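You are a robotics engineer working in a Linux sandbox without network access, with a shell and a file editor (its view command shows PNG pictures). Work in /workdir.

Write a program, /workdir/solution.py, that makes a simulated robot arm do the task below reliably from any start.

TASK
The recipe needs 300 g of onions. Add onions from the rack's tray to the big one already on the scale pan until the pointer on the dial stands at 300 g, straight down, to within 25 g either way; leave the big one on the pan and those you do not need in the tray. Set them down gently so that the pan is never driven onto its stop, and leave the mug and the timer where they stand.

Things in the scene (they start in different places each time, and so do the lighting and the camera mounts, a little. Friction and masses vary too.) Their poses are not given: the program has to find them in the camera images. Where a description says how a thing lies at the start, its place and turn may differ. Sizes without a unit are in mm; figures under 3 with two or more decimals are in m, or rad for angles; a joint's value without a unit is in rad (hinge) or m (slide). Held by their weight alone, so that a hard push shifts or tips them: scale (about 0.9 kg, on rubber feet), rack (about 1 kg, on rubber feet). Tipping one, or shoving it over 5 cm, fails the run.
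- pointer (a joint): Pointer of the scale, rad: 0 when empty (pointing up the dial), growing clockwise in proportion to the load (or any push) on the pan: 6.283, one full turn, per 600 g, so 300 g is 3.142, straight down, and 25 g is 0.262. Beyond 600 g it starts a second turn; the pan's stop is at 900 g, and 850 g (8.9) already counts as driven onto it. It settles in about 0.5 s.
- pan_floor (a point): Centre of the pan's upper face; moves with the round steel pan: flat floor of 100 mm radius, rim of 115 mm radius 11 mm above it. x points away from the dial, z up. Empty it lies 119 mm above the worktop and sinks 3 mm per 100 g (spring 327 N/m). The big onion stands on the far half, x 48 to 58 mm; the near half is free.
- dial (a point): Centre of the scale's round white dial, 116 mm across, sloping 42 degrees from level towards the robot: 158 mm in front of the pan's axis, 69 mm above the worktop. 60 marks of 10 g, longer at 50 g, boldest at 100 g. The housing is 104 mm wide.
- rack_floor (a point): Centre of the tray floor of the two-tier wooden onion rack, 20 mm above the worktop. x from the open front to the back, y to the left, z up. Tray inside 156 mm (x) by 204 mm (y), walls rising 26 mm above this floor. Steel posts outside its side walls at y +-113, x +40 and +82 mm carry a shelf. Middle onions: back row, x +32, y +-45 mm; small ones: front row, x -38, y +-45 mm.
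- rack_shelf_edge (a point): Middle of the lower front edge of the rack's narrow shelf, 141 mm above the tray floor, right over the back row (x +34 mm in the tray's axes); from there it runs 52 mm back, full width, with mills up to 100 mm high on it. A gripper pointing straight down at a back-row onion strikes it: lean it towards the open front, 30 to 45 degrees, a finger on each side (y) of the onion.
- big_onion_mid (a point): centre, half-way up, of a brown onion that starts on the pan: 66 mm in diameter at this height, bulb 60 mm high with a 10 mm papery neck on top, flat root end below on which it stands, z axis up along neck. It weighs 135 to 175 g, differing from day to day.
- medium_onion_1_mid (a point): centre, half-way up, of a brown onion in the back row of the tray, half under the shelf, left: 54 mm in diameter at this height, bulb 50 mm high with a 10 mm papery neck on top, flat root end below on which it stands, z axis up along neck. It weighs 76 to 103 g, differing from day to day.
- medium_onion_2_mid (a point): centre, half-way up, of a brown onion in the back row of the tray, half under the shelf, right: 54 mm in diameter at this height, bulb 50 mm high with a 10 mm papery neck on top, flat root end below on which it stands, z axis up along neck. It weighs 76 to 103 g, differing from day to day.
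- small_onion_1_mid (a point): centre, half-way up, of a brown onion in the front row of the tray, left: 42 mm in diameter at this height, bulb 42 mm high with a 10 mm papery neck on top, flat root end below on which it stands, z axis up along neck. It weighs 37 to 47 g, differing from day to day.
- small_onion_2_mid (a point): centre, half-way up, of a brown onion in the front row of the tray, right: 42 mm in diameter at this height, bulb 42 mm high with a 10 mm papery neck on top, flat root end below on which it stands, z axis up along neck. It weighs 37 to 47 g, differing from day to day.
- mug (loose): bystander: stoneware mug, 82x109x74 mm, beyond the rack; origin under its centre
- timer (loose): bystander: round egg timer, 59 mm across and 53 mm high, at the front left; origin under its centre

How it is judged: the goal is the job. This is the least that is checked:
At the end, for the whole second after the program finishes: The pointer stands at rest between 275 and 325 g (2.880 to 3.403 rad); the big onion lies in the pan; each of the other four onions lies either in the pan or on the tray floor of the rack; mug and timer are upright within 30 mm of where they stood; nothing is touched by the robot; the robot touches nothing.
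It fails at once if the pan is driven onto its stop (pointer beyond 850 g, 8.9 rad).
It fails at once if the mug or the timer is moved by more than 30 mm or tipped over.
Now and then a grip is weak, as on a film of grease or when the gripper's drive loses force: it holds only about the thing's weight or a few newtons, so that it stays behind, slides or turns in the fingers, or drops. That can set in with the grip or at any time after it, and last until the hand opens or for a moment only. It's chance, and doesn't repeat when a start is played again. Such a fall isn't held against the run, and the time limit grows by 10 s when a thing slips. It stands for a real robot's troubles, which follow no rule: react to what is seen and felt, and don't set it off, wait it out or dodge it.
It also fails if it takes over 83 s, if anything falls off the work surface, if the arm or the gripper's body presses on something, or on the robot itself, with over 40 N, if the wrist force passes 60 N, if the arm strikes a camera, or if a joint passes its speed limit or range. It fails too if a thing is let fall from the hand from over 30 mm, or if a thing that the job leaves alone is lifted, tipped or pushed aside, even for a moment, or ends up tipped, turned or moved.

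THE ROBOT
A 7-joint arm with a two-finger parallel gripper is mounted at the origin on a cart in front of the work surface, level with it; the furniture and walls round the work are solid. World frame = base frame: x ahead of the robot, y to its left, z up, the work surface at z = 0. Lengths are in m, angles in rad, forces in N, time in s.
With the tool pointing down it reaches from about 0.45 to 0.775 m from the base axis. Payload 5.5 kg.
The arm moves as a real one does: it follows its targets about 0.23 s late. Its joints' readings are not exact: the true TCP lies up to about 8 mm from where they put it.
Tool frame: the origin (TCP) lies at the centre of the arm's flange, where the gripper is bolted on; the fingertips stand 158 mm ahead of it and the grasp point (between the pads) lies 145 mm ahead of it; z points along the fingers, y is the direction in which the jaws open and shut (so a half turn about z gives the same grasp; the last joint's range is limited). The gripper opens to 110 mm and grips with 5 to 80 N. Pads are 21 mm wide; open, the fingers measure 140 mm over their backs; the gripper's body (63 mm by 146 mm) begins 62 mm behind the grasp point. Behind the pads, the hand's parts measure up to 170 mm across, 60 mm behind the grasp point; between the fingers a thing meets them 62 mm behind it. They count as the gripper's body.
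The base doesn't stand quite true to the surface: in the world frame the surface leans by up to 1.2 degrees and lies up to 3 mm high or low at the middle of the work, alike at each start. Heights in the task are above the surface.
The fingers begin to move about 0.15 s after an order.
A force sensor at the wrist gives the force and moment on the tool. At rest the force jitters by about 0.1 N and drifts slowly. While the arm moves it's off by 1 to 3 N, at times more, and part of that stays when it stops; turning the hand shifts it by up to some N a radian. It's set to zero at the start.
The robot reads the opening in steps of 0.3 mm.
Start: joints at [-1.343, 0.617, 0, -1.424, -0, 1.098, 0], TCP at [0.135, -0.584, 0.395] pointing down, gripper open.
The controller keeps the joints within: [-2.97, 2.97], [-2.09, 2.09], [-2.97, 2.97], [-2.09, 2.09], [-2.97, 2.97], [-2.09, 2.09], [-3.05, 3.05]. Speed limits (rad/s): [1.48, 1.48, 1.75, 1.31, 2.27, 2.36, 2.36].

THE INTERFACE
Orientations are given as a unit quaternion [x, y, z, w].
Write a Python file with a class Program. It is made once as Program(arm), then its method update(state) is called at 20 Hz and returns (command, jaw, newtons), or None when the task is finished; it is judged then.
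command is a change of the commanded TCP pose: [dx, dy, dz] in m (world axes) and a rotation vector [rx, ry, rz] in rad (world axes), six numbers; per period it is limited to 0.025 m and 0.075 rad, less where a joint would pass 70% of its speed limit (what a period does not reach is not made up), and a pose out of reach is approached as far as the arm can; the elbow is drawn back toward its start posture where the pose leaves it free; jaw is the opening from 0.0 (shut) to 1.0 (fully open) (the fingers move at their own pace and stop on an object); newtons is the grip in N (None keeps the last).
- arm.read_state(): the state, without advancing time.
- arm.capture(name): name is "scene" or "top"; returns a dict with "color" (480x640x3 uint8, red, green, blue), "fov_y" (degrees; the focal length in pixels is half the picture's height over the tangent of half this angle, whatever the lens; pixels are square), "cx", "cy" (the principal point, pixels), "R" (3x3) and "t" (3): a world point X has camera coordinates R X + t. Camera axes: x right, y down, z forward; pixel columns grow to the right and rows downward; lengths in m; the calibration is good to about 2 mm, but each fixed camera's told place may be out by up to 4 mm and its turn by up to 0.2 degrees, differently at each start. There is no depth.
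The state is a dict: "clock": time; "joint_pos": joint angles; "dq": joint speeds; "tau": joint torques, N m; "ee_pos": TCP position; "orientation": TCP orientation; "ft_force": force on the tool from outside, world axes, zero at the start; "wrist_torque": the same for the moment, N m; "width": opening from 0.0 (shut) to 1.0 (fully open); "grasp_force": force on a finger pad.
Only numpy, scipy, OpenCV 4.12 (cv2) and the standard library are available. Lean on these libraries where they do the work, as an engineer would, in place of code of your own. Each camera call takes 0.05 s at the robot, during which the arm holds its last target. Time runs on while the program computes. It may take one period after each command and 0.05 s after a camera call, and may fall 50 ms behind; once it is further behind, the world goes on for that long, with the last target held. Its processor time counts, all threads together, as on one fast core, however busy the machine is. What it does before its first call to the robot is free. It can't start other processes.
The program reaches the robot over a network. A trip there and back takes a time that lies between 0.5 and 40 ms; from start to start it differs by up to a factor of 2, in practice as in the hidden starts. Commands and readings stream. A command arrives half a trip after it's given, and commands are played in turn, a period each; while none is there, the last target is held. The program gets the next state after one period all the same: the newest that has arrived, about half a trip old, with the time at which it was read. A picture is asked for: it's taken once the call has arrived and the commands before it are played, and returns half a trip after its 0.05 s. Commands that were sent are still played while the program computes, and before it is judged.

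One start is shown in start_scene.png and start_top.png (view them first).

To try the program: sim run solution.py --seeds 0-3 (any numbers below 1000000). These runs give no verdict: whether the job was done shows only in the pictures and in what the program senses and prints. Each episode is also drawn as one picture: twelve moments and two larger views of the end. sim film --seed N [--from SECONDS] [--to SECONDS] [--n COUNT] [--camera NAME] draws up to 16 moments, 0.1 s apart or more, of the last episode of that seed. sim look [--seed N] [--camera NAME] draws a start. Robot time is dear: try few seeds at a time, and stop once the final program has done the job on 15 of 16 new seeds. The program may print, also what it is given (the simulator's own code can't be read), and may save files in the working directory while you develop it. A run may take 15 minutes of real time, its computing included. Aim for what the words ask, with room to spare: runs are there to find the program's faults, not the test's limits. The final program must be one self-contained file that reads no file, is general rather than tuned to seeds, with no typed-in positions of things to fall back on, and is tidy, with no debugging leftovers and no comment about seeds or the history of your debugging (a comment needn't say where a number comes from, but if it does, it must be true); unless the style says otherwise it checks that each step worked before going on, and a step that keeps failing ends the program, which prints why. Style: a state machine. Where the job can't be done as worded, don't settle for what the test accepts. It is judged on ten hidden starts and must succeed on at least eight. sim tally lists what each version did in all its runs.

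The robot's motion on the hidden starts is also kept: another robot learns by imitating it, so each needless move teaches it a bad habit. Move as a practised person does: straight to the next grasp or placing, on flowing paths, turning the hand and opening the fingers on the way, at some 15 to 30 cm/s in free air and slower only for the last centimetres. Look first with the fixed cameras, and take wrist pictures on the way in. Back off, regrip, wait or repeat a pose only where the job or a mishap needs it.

```bash
cd /workdir; ls -la; sim --help; nproc; python3 -c "import cv2,scipy,numpy;print(cv2.__version__,scipy.__version__,numpy.__version__)"
```

View /workdir/start_scene.png

View /workdir/start_top.png

```text
total 788
drwxr-xr-x  3 agent agent   4096 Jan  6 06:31 .
drwxr-xr-x 23 root  root    4096 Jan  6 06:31 ..
drwxr-xr-x  2 agent agent   4096 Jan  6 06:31 pics
-rw-r--r--  1 agent agent 457957 Jan  1  1970 start_scene.png
-rw-r--r--  1 agent agent 335456 Jan  1  1970 start_top.png
usage: sim [-h] {run,look,film,tally} ...

positional arguments:
  {run,look,film,tally}

options:
  -h, --help            show this help message and exit
4
4.12.0 1.16.1 2.3.5
```

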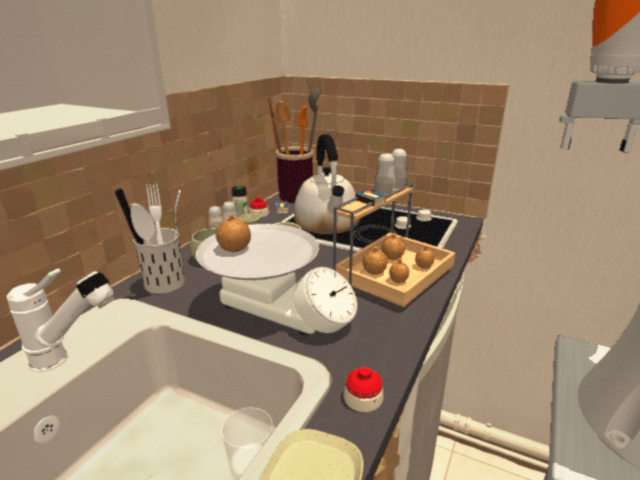

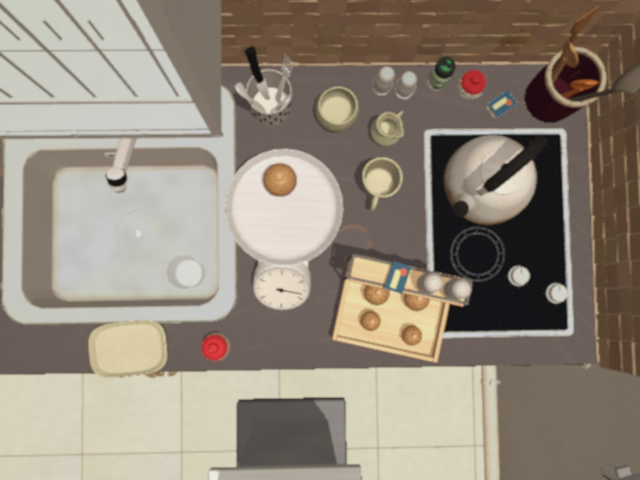

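```bash
cd /workdir; for c in run look film tally; do sim $c --help; done; ls pics; sim tally
```

```text
usage: sim run [-h] [--seeds SEEDS] [--film] program

positional arguments:
  program

options:
  -h, --help     show this help message and exit
  --seeds SEEDS
  --film
usage: sim look [-h] [--seed SEED] [--camera CAMERA]

options:
  -h, --help       show this help message and exit
  --seed SEED
  --camera CAMERA
usage: sim film [-h] [--seed SEED] [--from START] [--to STOP] [--n N]
                [--camera CAMERA]

options:
  -h, --help       show this help message and exit
  --seed SEED
  --from START
  --to STOP
  --n N
  --camera CAMERA
usage: sim tally [-h] [program]

positional arguments:
  program

options:
  -h, --help  show this help message and exit
no runs yet
```

```bash
cd /workdir; mkdir -p data; cat > grab.py <<'E'
import numpy as np, pickle, time, os
class Program:
    def __init__(s, arm):
        s.arm=arm
    def update(s, st):
        d={'st':st}
        for n in ('scene','top'):
            d[n]=s.arm.capture(n)
        d['scene2']=s.arm.capture('scene')
        k=len(os.listdir('/workdir/data'))
        pickle.dump(d,open('/workdir/data/g%d_%d.pkl'%(k,os.getpid()),'wb'))
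        print(st)
        for n in ('scene','top'):
            print({k:v for k,v in d[n].items() if k!='color'})
        return None
E
time sim run grab.py --seeds 0-1; ls data pics; sim look --seed 2; ls pics
```

```text
seed 0: ran (1.47 s)
  peaks (forces smoothed over 0.04 s; joint_speed as a share of its limit): {'wrist_N': 0.02, 'joint_speed': 0.0}
  printed:
    {'clock': 0.0, 'joint_pos': array([-1.34301048e+00,  6.17294489e-01,  1.99524543e-05, -1.42439563e+00,
           -1.74927560e-08,  1.09827059e+00,  1.96347810e-05]), 'dq': array([-0.00132327, -0.0010976 , -0.00139405, -0.00056998,  0.00077439,
            0.00272428,  0.00030264]), 'tau': array([-8.26806453e-01, -6.00484635e+01, -8.73088670e-01,  2.47366173e+01,
           -6.83858850e-01,  1.29404142e-03,  5.58336196e-02]), 'ee_pos': array([ 0.13545209, -0.58428478,  0.39501492]), 'orientation': array([ 6.22166233e-01,  7.82884738e-01, -5.03144459e-04,  6.42411745e-04]), 'ft_force': array([0., 0., 0.]), 'wrist_torque': array([-0.00285347, -0.00184573, -0.00429207]), 'grasp_force': 0.0, 'width': 1.000180995475113}
    {'fov_y': 56.68800419895604, 'cx': 318.6378990591935, 'cy': 250.4700394509507, 'R': array([[-0.92337607, -0.38235269, -0.03439544],
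           [-0.13754216,  0.41314361, -0.90021915],
           [ 0.35841147, -0.82651   , -0.43407654]]), 't': array([0.48553585, 0.20903188, 0.63015764])}
    {'fov_y': 39.09000331711019, 'cx': 320.6858368216121, 'cy': 253.46449821441942, 'R': array([[ 0.0040701 , -0.99998214,  0.00437559],
           [-0.99760647, -0.00436239, -0.06900948],
           [ 0.06902733, -0.00408424, -0.99760641]]), 't': array([-0.04556809,  0.58880321,  1.39164879])}
seed 1: ran (1.47 s)
  peaks (forces smoothed over 0.04 s; joint_speed as a share of its limit): {'wrist_N': 0.02, 'joint_speed': 0.0}
  printed:
    {'clock': 0.0, 'joint_pos': array([-1.34299789e+00,  6.17306027e-01,  2.39455878e-06, -1.42440816e+00,
            3.53903195e-06,  1.09830389e+00, -5.25030447e-06]), 'dq': array([-0.00109711, -0.00052324,  0.00155664,  0.00076797,  0.00096853,
            0.00155033,  0.00074573]), 'tau': array([-8.18660039e-01, -5.99878465e+01, -8.43947839e-01,  2.48087752e+01,
           -6.29861943e-01,  2.45752390e-02,  5.48845195e-02]), 'ee_pos': array([ 0.13545009, -0.5842774 ,  0.39500352]), 'orientation': array([ 6.22157812e-01,  7.82891460e-01, -4.88043953e-04,  6.17771318e-04]), 'ft_force': array([0., 0., 0.]), 'wrist_torque': array([ 0.00423546, -0.00969053,  0.00286704]), 'grasp_force': 0.0, 'width': 1.000180995475113}
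    {'fov_y': 56.68800419895604, 'cx': 318.6378990591935, 'cy': 250.4700394509507, 'R': array([[-0.90438274, -0.42645691, -0.01504535],
           [-0.17697792,  0.40693132, -0.8961505 ],
           [ 0.388292  , -0.80780035, -0.44349512]]), 't': array([0.52030888, 0.22054797, 0.62613131])}
    {'fov_y': 39.09000331711019, 'cx': 320.6858368216121, 'cy': 253.46449821441942, 'R': array([[-0.01950355, -0.999763  ,  0.00967243],
           [-0.99882831,  0.01905493, -0.04448507],
           [ 0.04429022, -0.01052871, -0.99896322]]), 't': array([-0.05292152,  0.5576073 ,  1.4024534 ])}
2 run
data:
g0_887.pkl
g1_888.pkl

pics:
picture: /workdir/pics/look_1.png
look_1.png

real	0m12.299s
user	0m0.028s
sys	0m0.012s
```

```bash
cd /workdir; sed -i '/print(/d;/for n in (.scene.,.top.):$/{x;s/^/x/;/xx/{x;d};x}' grab.py; cat grab.py; sim run grab.py --seeds 2-11 | grep -v peaks; ls data
```

View /workdir/pics/look_1.png

```text
import numpy as np, pickle, time, os
class Program:
    def __init__(s, arm):
        s.arm=arm
    def update(s, st):
        d={'st':st}
        for n in ('scene','top'):
            d[n]=s.arm.capture(n)
        d['scene2']=s.arm.capture('scene')
        k=len(os.listdir('/workdir/data'))
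        pickle.dump(d,open('/workdir/data/g%d_%d.pkl'%(k,os.getpid()),'wb'))
        return None
seed 2: ran (1.47 s)
seed 3: ran (1.47 s)
seed 4: ran (1.46 s)
seed 5: ran (1.46 s)
seed 6: ran (1.47 s)
seed 7: ran (1.46 s)
seed 8: ran (1.47 s)
seed 9: ran (1.47 s)
seed 10: ran (1.47 s)
seed 11: ran (1.47 s)
10 run
g0_887.pkl
g10_1003.pkl
g11_1011.pkl
g1_888.pkl
g2_937.pkl
g3_942.pkl
g4_941.pkl
g5_940.pkl
g6_970.pkl
g7_987.pkl
g8_978.pkl
g9_990.pkl
```

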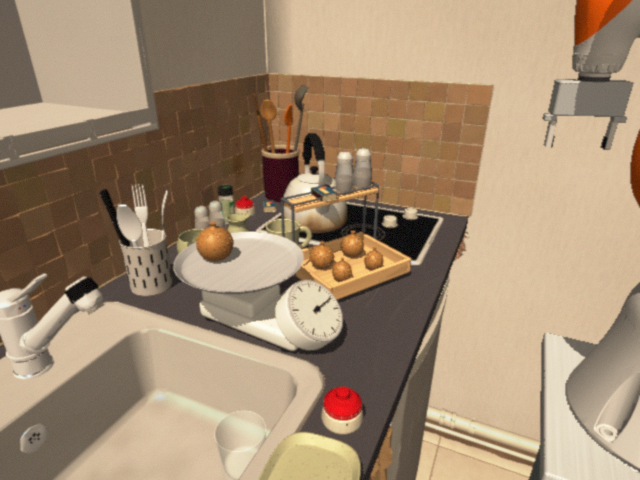

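```bash
cd /workdir; cat > common.py <<'E'
import pickle,glob,numpy as np,cv2
def load():
    fs=sorted(glob.glob('/workdir/data/g*.pkl'),key=lambda f:int(f.split('/g')[-1].split('_')[0]))
    return [pickle.load(open(f,'rb')) for f in fs]
def tile(ims,n):
    while len(ims)%n: ims.append(ims[0]*0)
    return np.vstack([np.hstack(ims[i:i+n]) for i in range(0,len(ims),n)])
def save(n,im): cv2.imwrite('/workdir/pics/'+n+'.png',im[...,::-1])
E
python3 -c "
from common import *
D=load()
save('tops',tile([cv2.resize(d['top']['color'][120:400,190:510],None,fx=1.5,fy=1.5,interpolation=cv2.INTER_CUBIC) for d in D],4))
save('scenes',tile([cv2.resize(d['scene']['color'][130:380,160:480],None,fx=1.5,fy=1.5,interpolation=cv2.INTER_CUBIC) for d in D],4))
d=D[0]
save('z',np.hstack([cv2.resize(d['top']['color'][130:380,210:490],None,fx=3.5,fy=3.5,interpolation=cv2.INTER_CUBIC),cv2.resize(d['scene']['color'][130:380,180:480],None,fx=3.5,fy=3.5,interpolation=cv2.INTER_CUBIC)]))
for d in D:
  print([np.round(-d[c]['R'].T@d[c]['t'],3) for c in ('scene','top')],d['top']['fov_y'],d['top']['cx'])
print((d['scene']['color'].astype(float)-d['scene2']['color']).std())
"
```

View /workdir/pics/tops.png

View /workdir/pics/scenes.png

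View /workdir/pics/z.png

```text
[array([0.251, 0.62 , 0.478]), array([ 0.492, -0.037,  1.429])] 39.09000331711019 320.6858368216121
[array([0.266, 0.638, 0.483]), array([ 0.494, -0.049,  1.426])] 39.09000331711019 320.6858368216121
[array([0.247, 0.618, 0.489]), array([ 0.478, -0.055,  1.453])] 39.09000331711019 320.6858368216121
[array([0.256, 0.629, 0.493]), array([ 0.494, -0.056,  1.448])] 39.09000331711019 320.6858368216121
[array([0.262, 0.641, 0.503]), array([ 0.496, -0.05 ,  1.424])] 39.09000331711019 320.6858368216121
[array([0.257, 0.647, 0.481]), array([ 0.469, -0.05 ,  1.453])] 39.09000331711019 320.6858368216121
[array([0.268, 0.646, 0.504]), array([ 0.478, -0.069,  1.453])] 39.09000331711019 320.6858368216121
[array([0.235, 0.638, 0.5  ]), array([ 0.468, -0.042,  1.443])] 39.09000331711019 320.6858368216121
[array([0.238, 0.625, 0.476]), array([ 0.496, -0.039,  1.423])] 39.09000331711019 320.6858368216121
[array([0.249, 0.651, 0.48 ]), array([ 0.465, -0.056,  1.449])] 39.09000331711019 320.6858368216121
[array([0.238, 0.639, 0.478]), array([ 0.481, -0.052,  1.456])] 39.09000331711019 320.6858368216121
[array([0.239, 0.643, 0.501]), array([ 0.471, -0.051,  1.423])] 39.09000331711019 320.6858368216121
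2.5741701225898903
```

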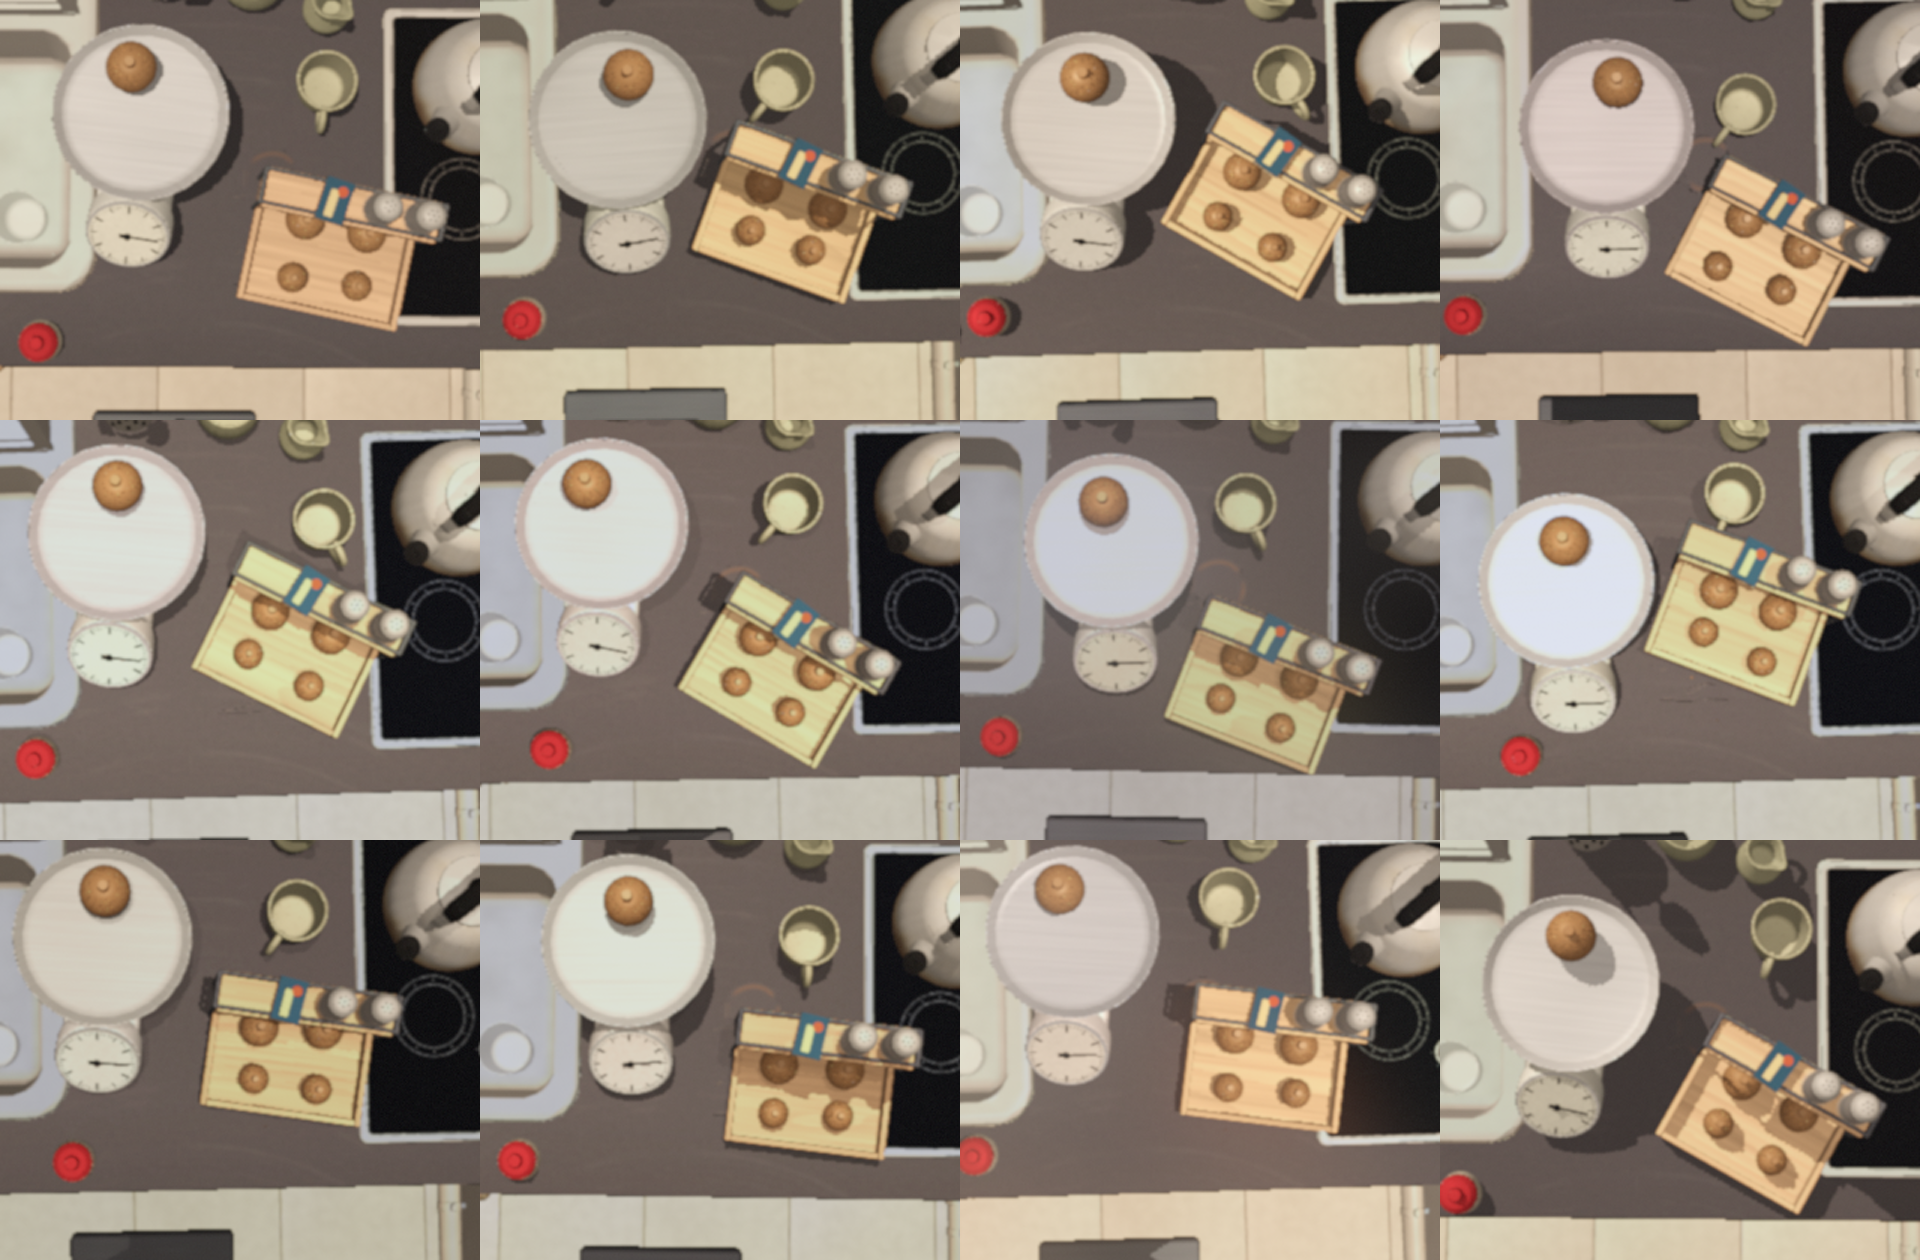

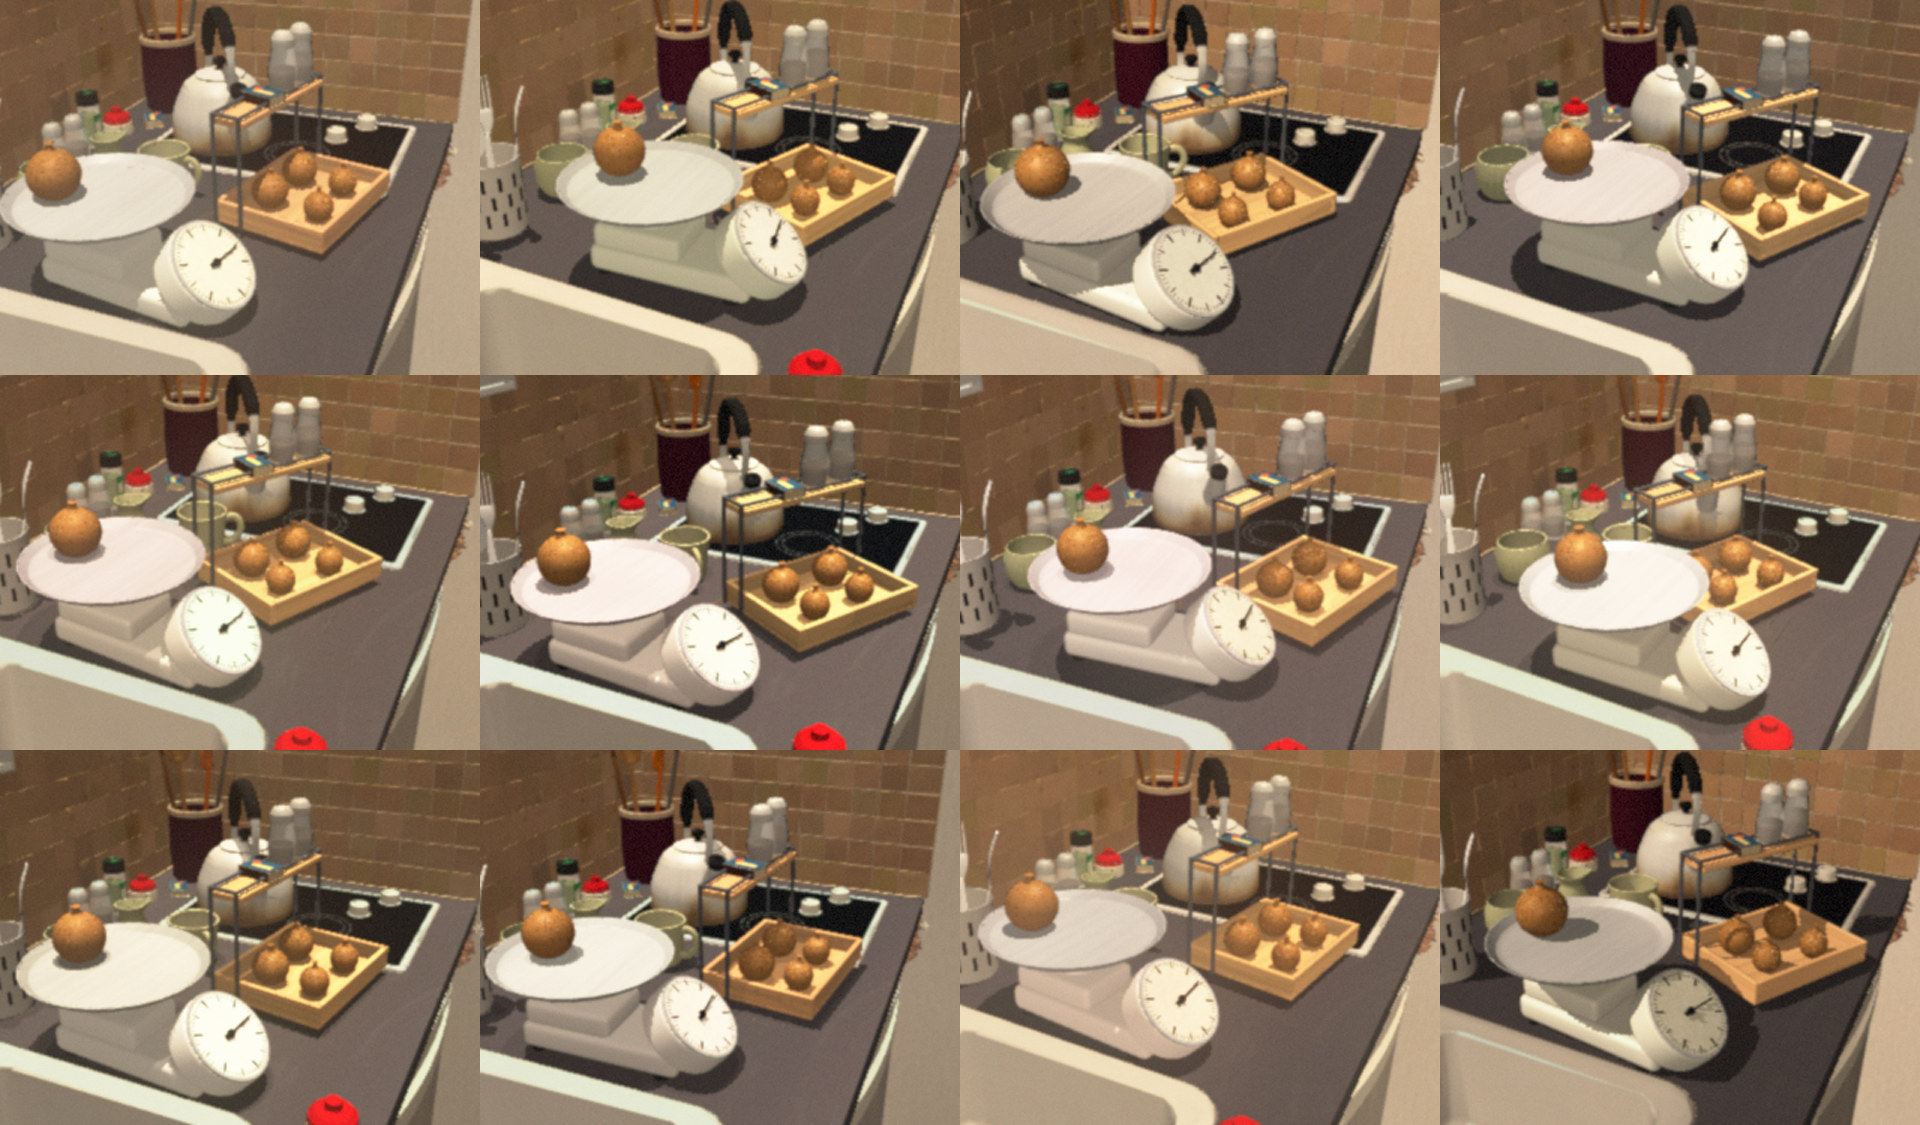

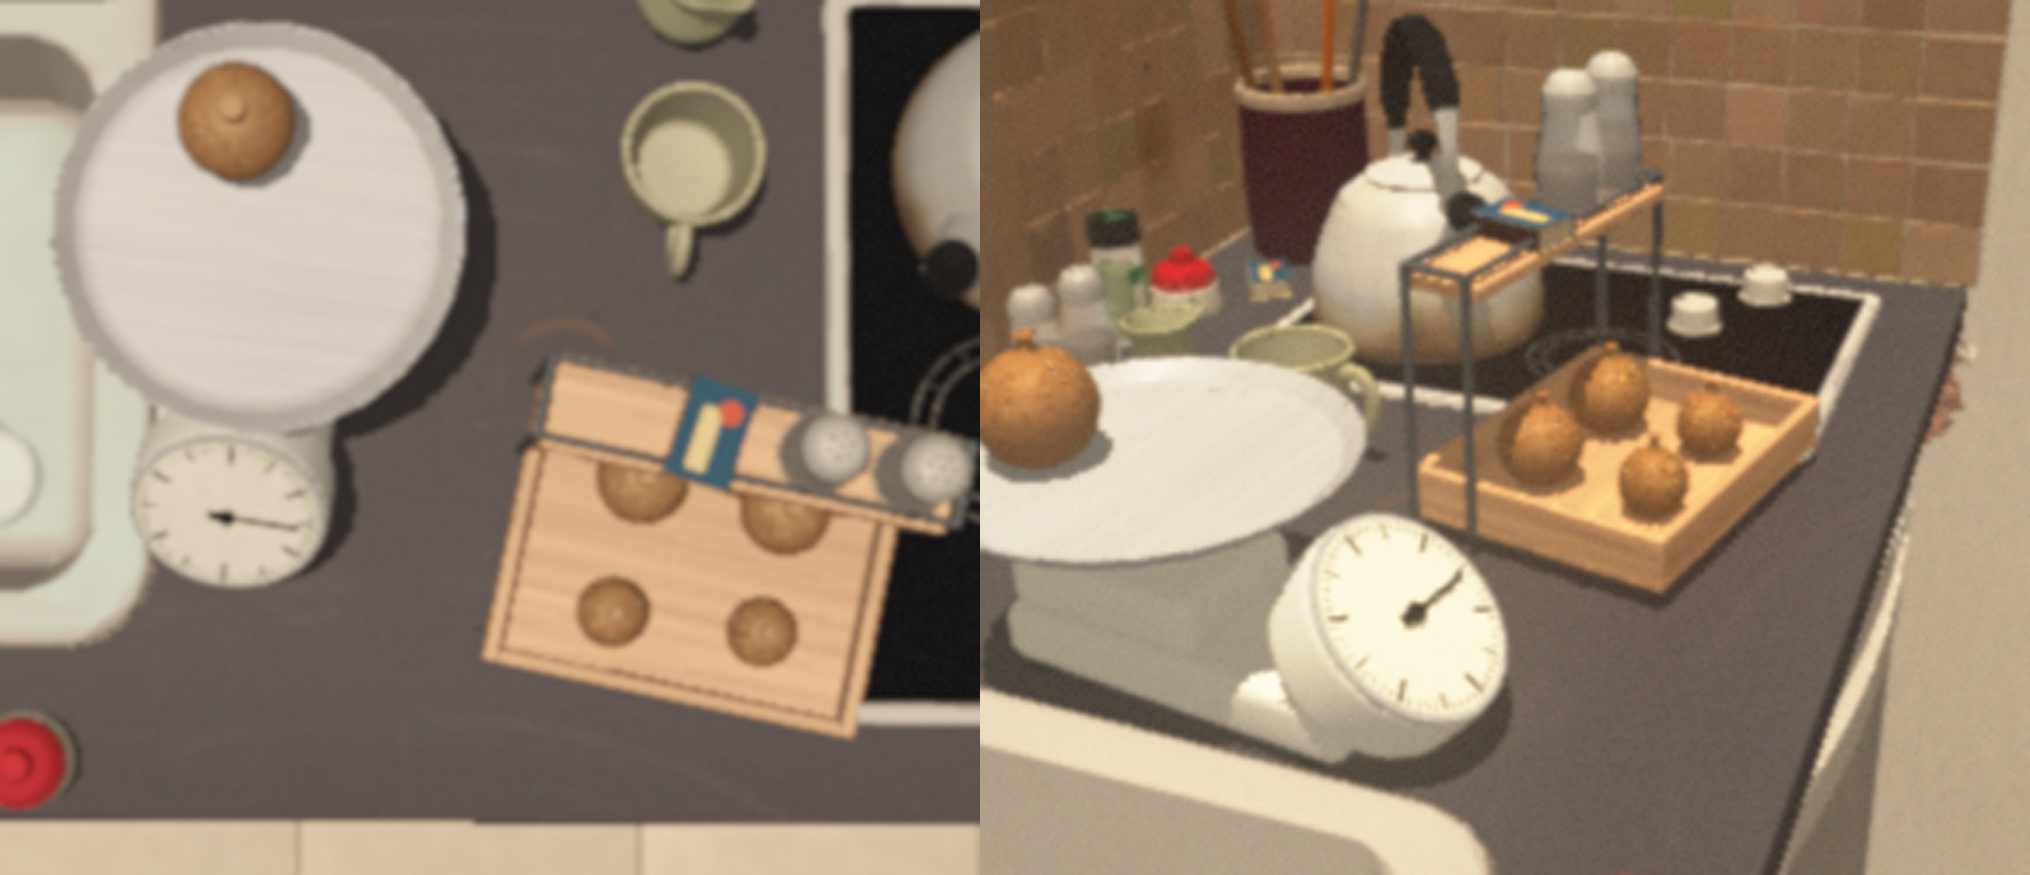

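```bash
cd /workdir; cat > t1.py <<'E'
from common import *
D=load()
def proj(c,X):
    f=240/np.tan(np.radians(c['fov_y']/2)); P=X@c['R'].T+c['t']
    return P[...,:2]/P[...,2:]*f+[c['cx'],c['cy']]
# straightness of worktop front edge
for d in D[:4]:
    g=cv2.GaussianBlur(d['top']['color'].astype(np.float32).mean(2),(0,0),1)
    xs=np.r_[5:80:4,180:230:4,240:480:4]; ys=[]
    for x in xs:
        p=np.gradient(g[340:400,x]); i=p.argmax(); i=min(max(i,1),58); ys.append(340+i+0.5*(p[i-1]-p[i+1])/(p[i-1]-2*p[i]+p[i+1]))
    ys=np.array(ys); c=np.polyfit(xs,ys,1); ok=abs(ys-np.polyval(c,xs))<3;c=np.polyfit(xs[ok],ys[ok],1); print(np.round(ys-np.polyval(c,xs),1)[::4])
ims=[]
for d in D[:2]:
  for cam in ('top','scene'):
    x,y=np.meshgrid(np.arange(0.75,0.3,-.001),np.arange(0.25,-0.45,-.001),indexing='ij')
    uv=proj(d[cam],np.stack([x,y,x*0+0.046],-1)).astype(np.float32)
    ims.append(cv2.remap(d[cam]['color'],uv,None,cv2.INTER_CUBIC))
save('z',tile(ims,2))
E
python3 t1.py
```

View /workdir/pics/z.png

```text
[-0.4 -0.6  0.3  0.3  0.2 -0.5  0.4  0.3  0.2  0.  -0.1 -0.2 -0.3 -0.4
 -0.5  0.5  0.4  0.3  0.1 -0.  -0.1 -0.2 -0.3]
[-0.2  0.1  0.5 -0.3  0.1  0.9 -0.3  0.  -0.4 -0.2  0.2 -0.  -0.2  0.2
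  0.5 -0.2  0.1  0.5 -0.3  0.1  0.5 -0.3  0. ]
[-0.3  0.2 -0.4  0.1 -0.4 -0.3  0.4 -0.4  0.5 -0.2  0.4 -0.3  0.2 -0.4
  0.1 -0.4 -0.   0.5 -0.1  0.4 -0.2  0.3 -0.3]
[-0.5 -0.2  0.   0.3 -0.3  0.   0.2  0.5 -0.3 -0.1  0.2  0.4 -0.5 -0.3
 -0.   0.2  0.5 -0.4 -0.2 -0.   0.5  0.4 -0.4]
```

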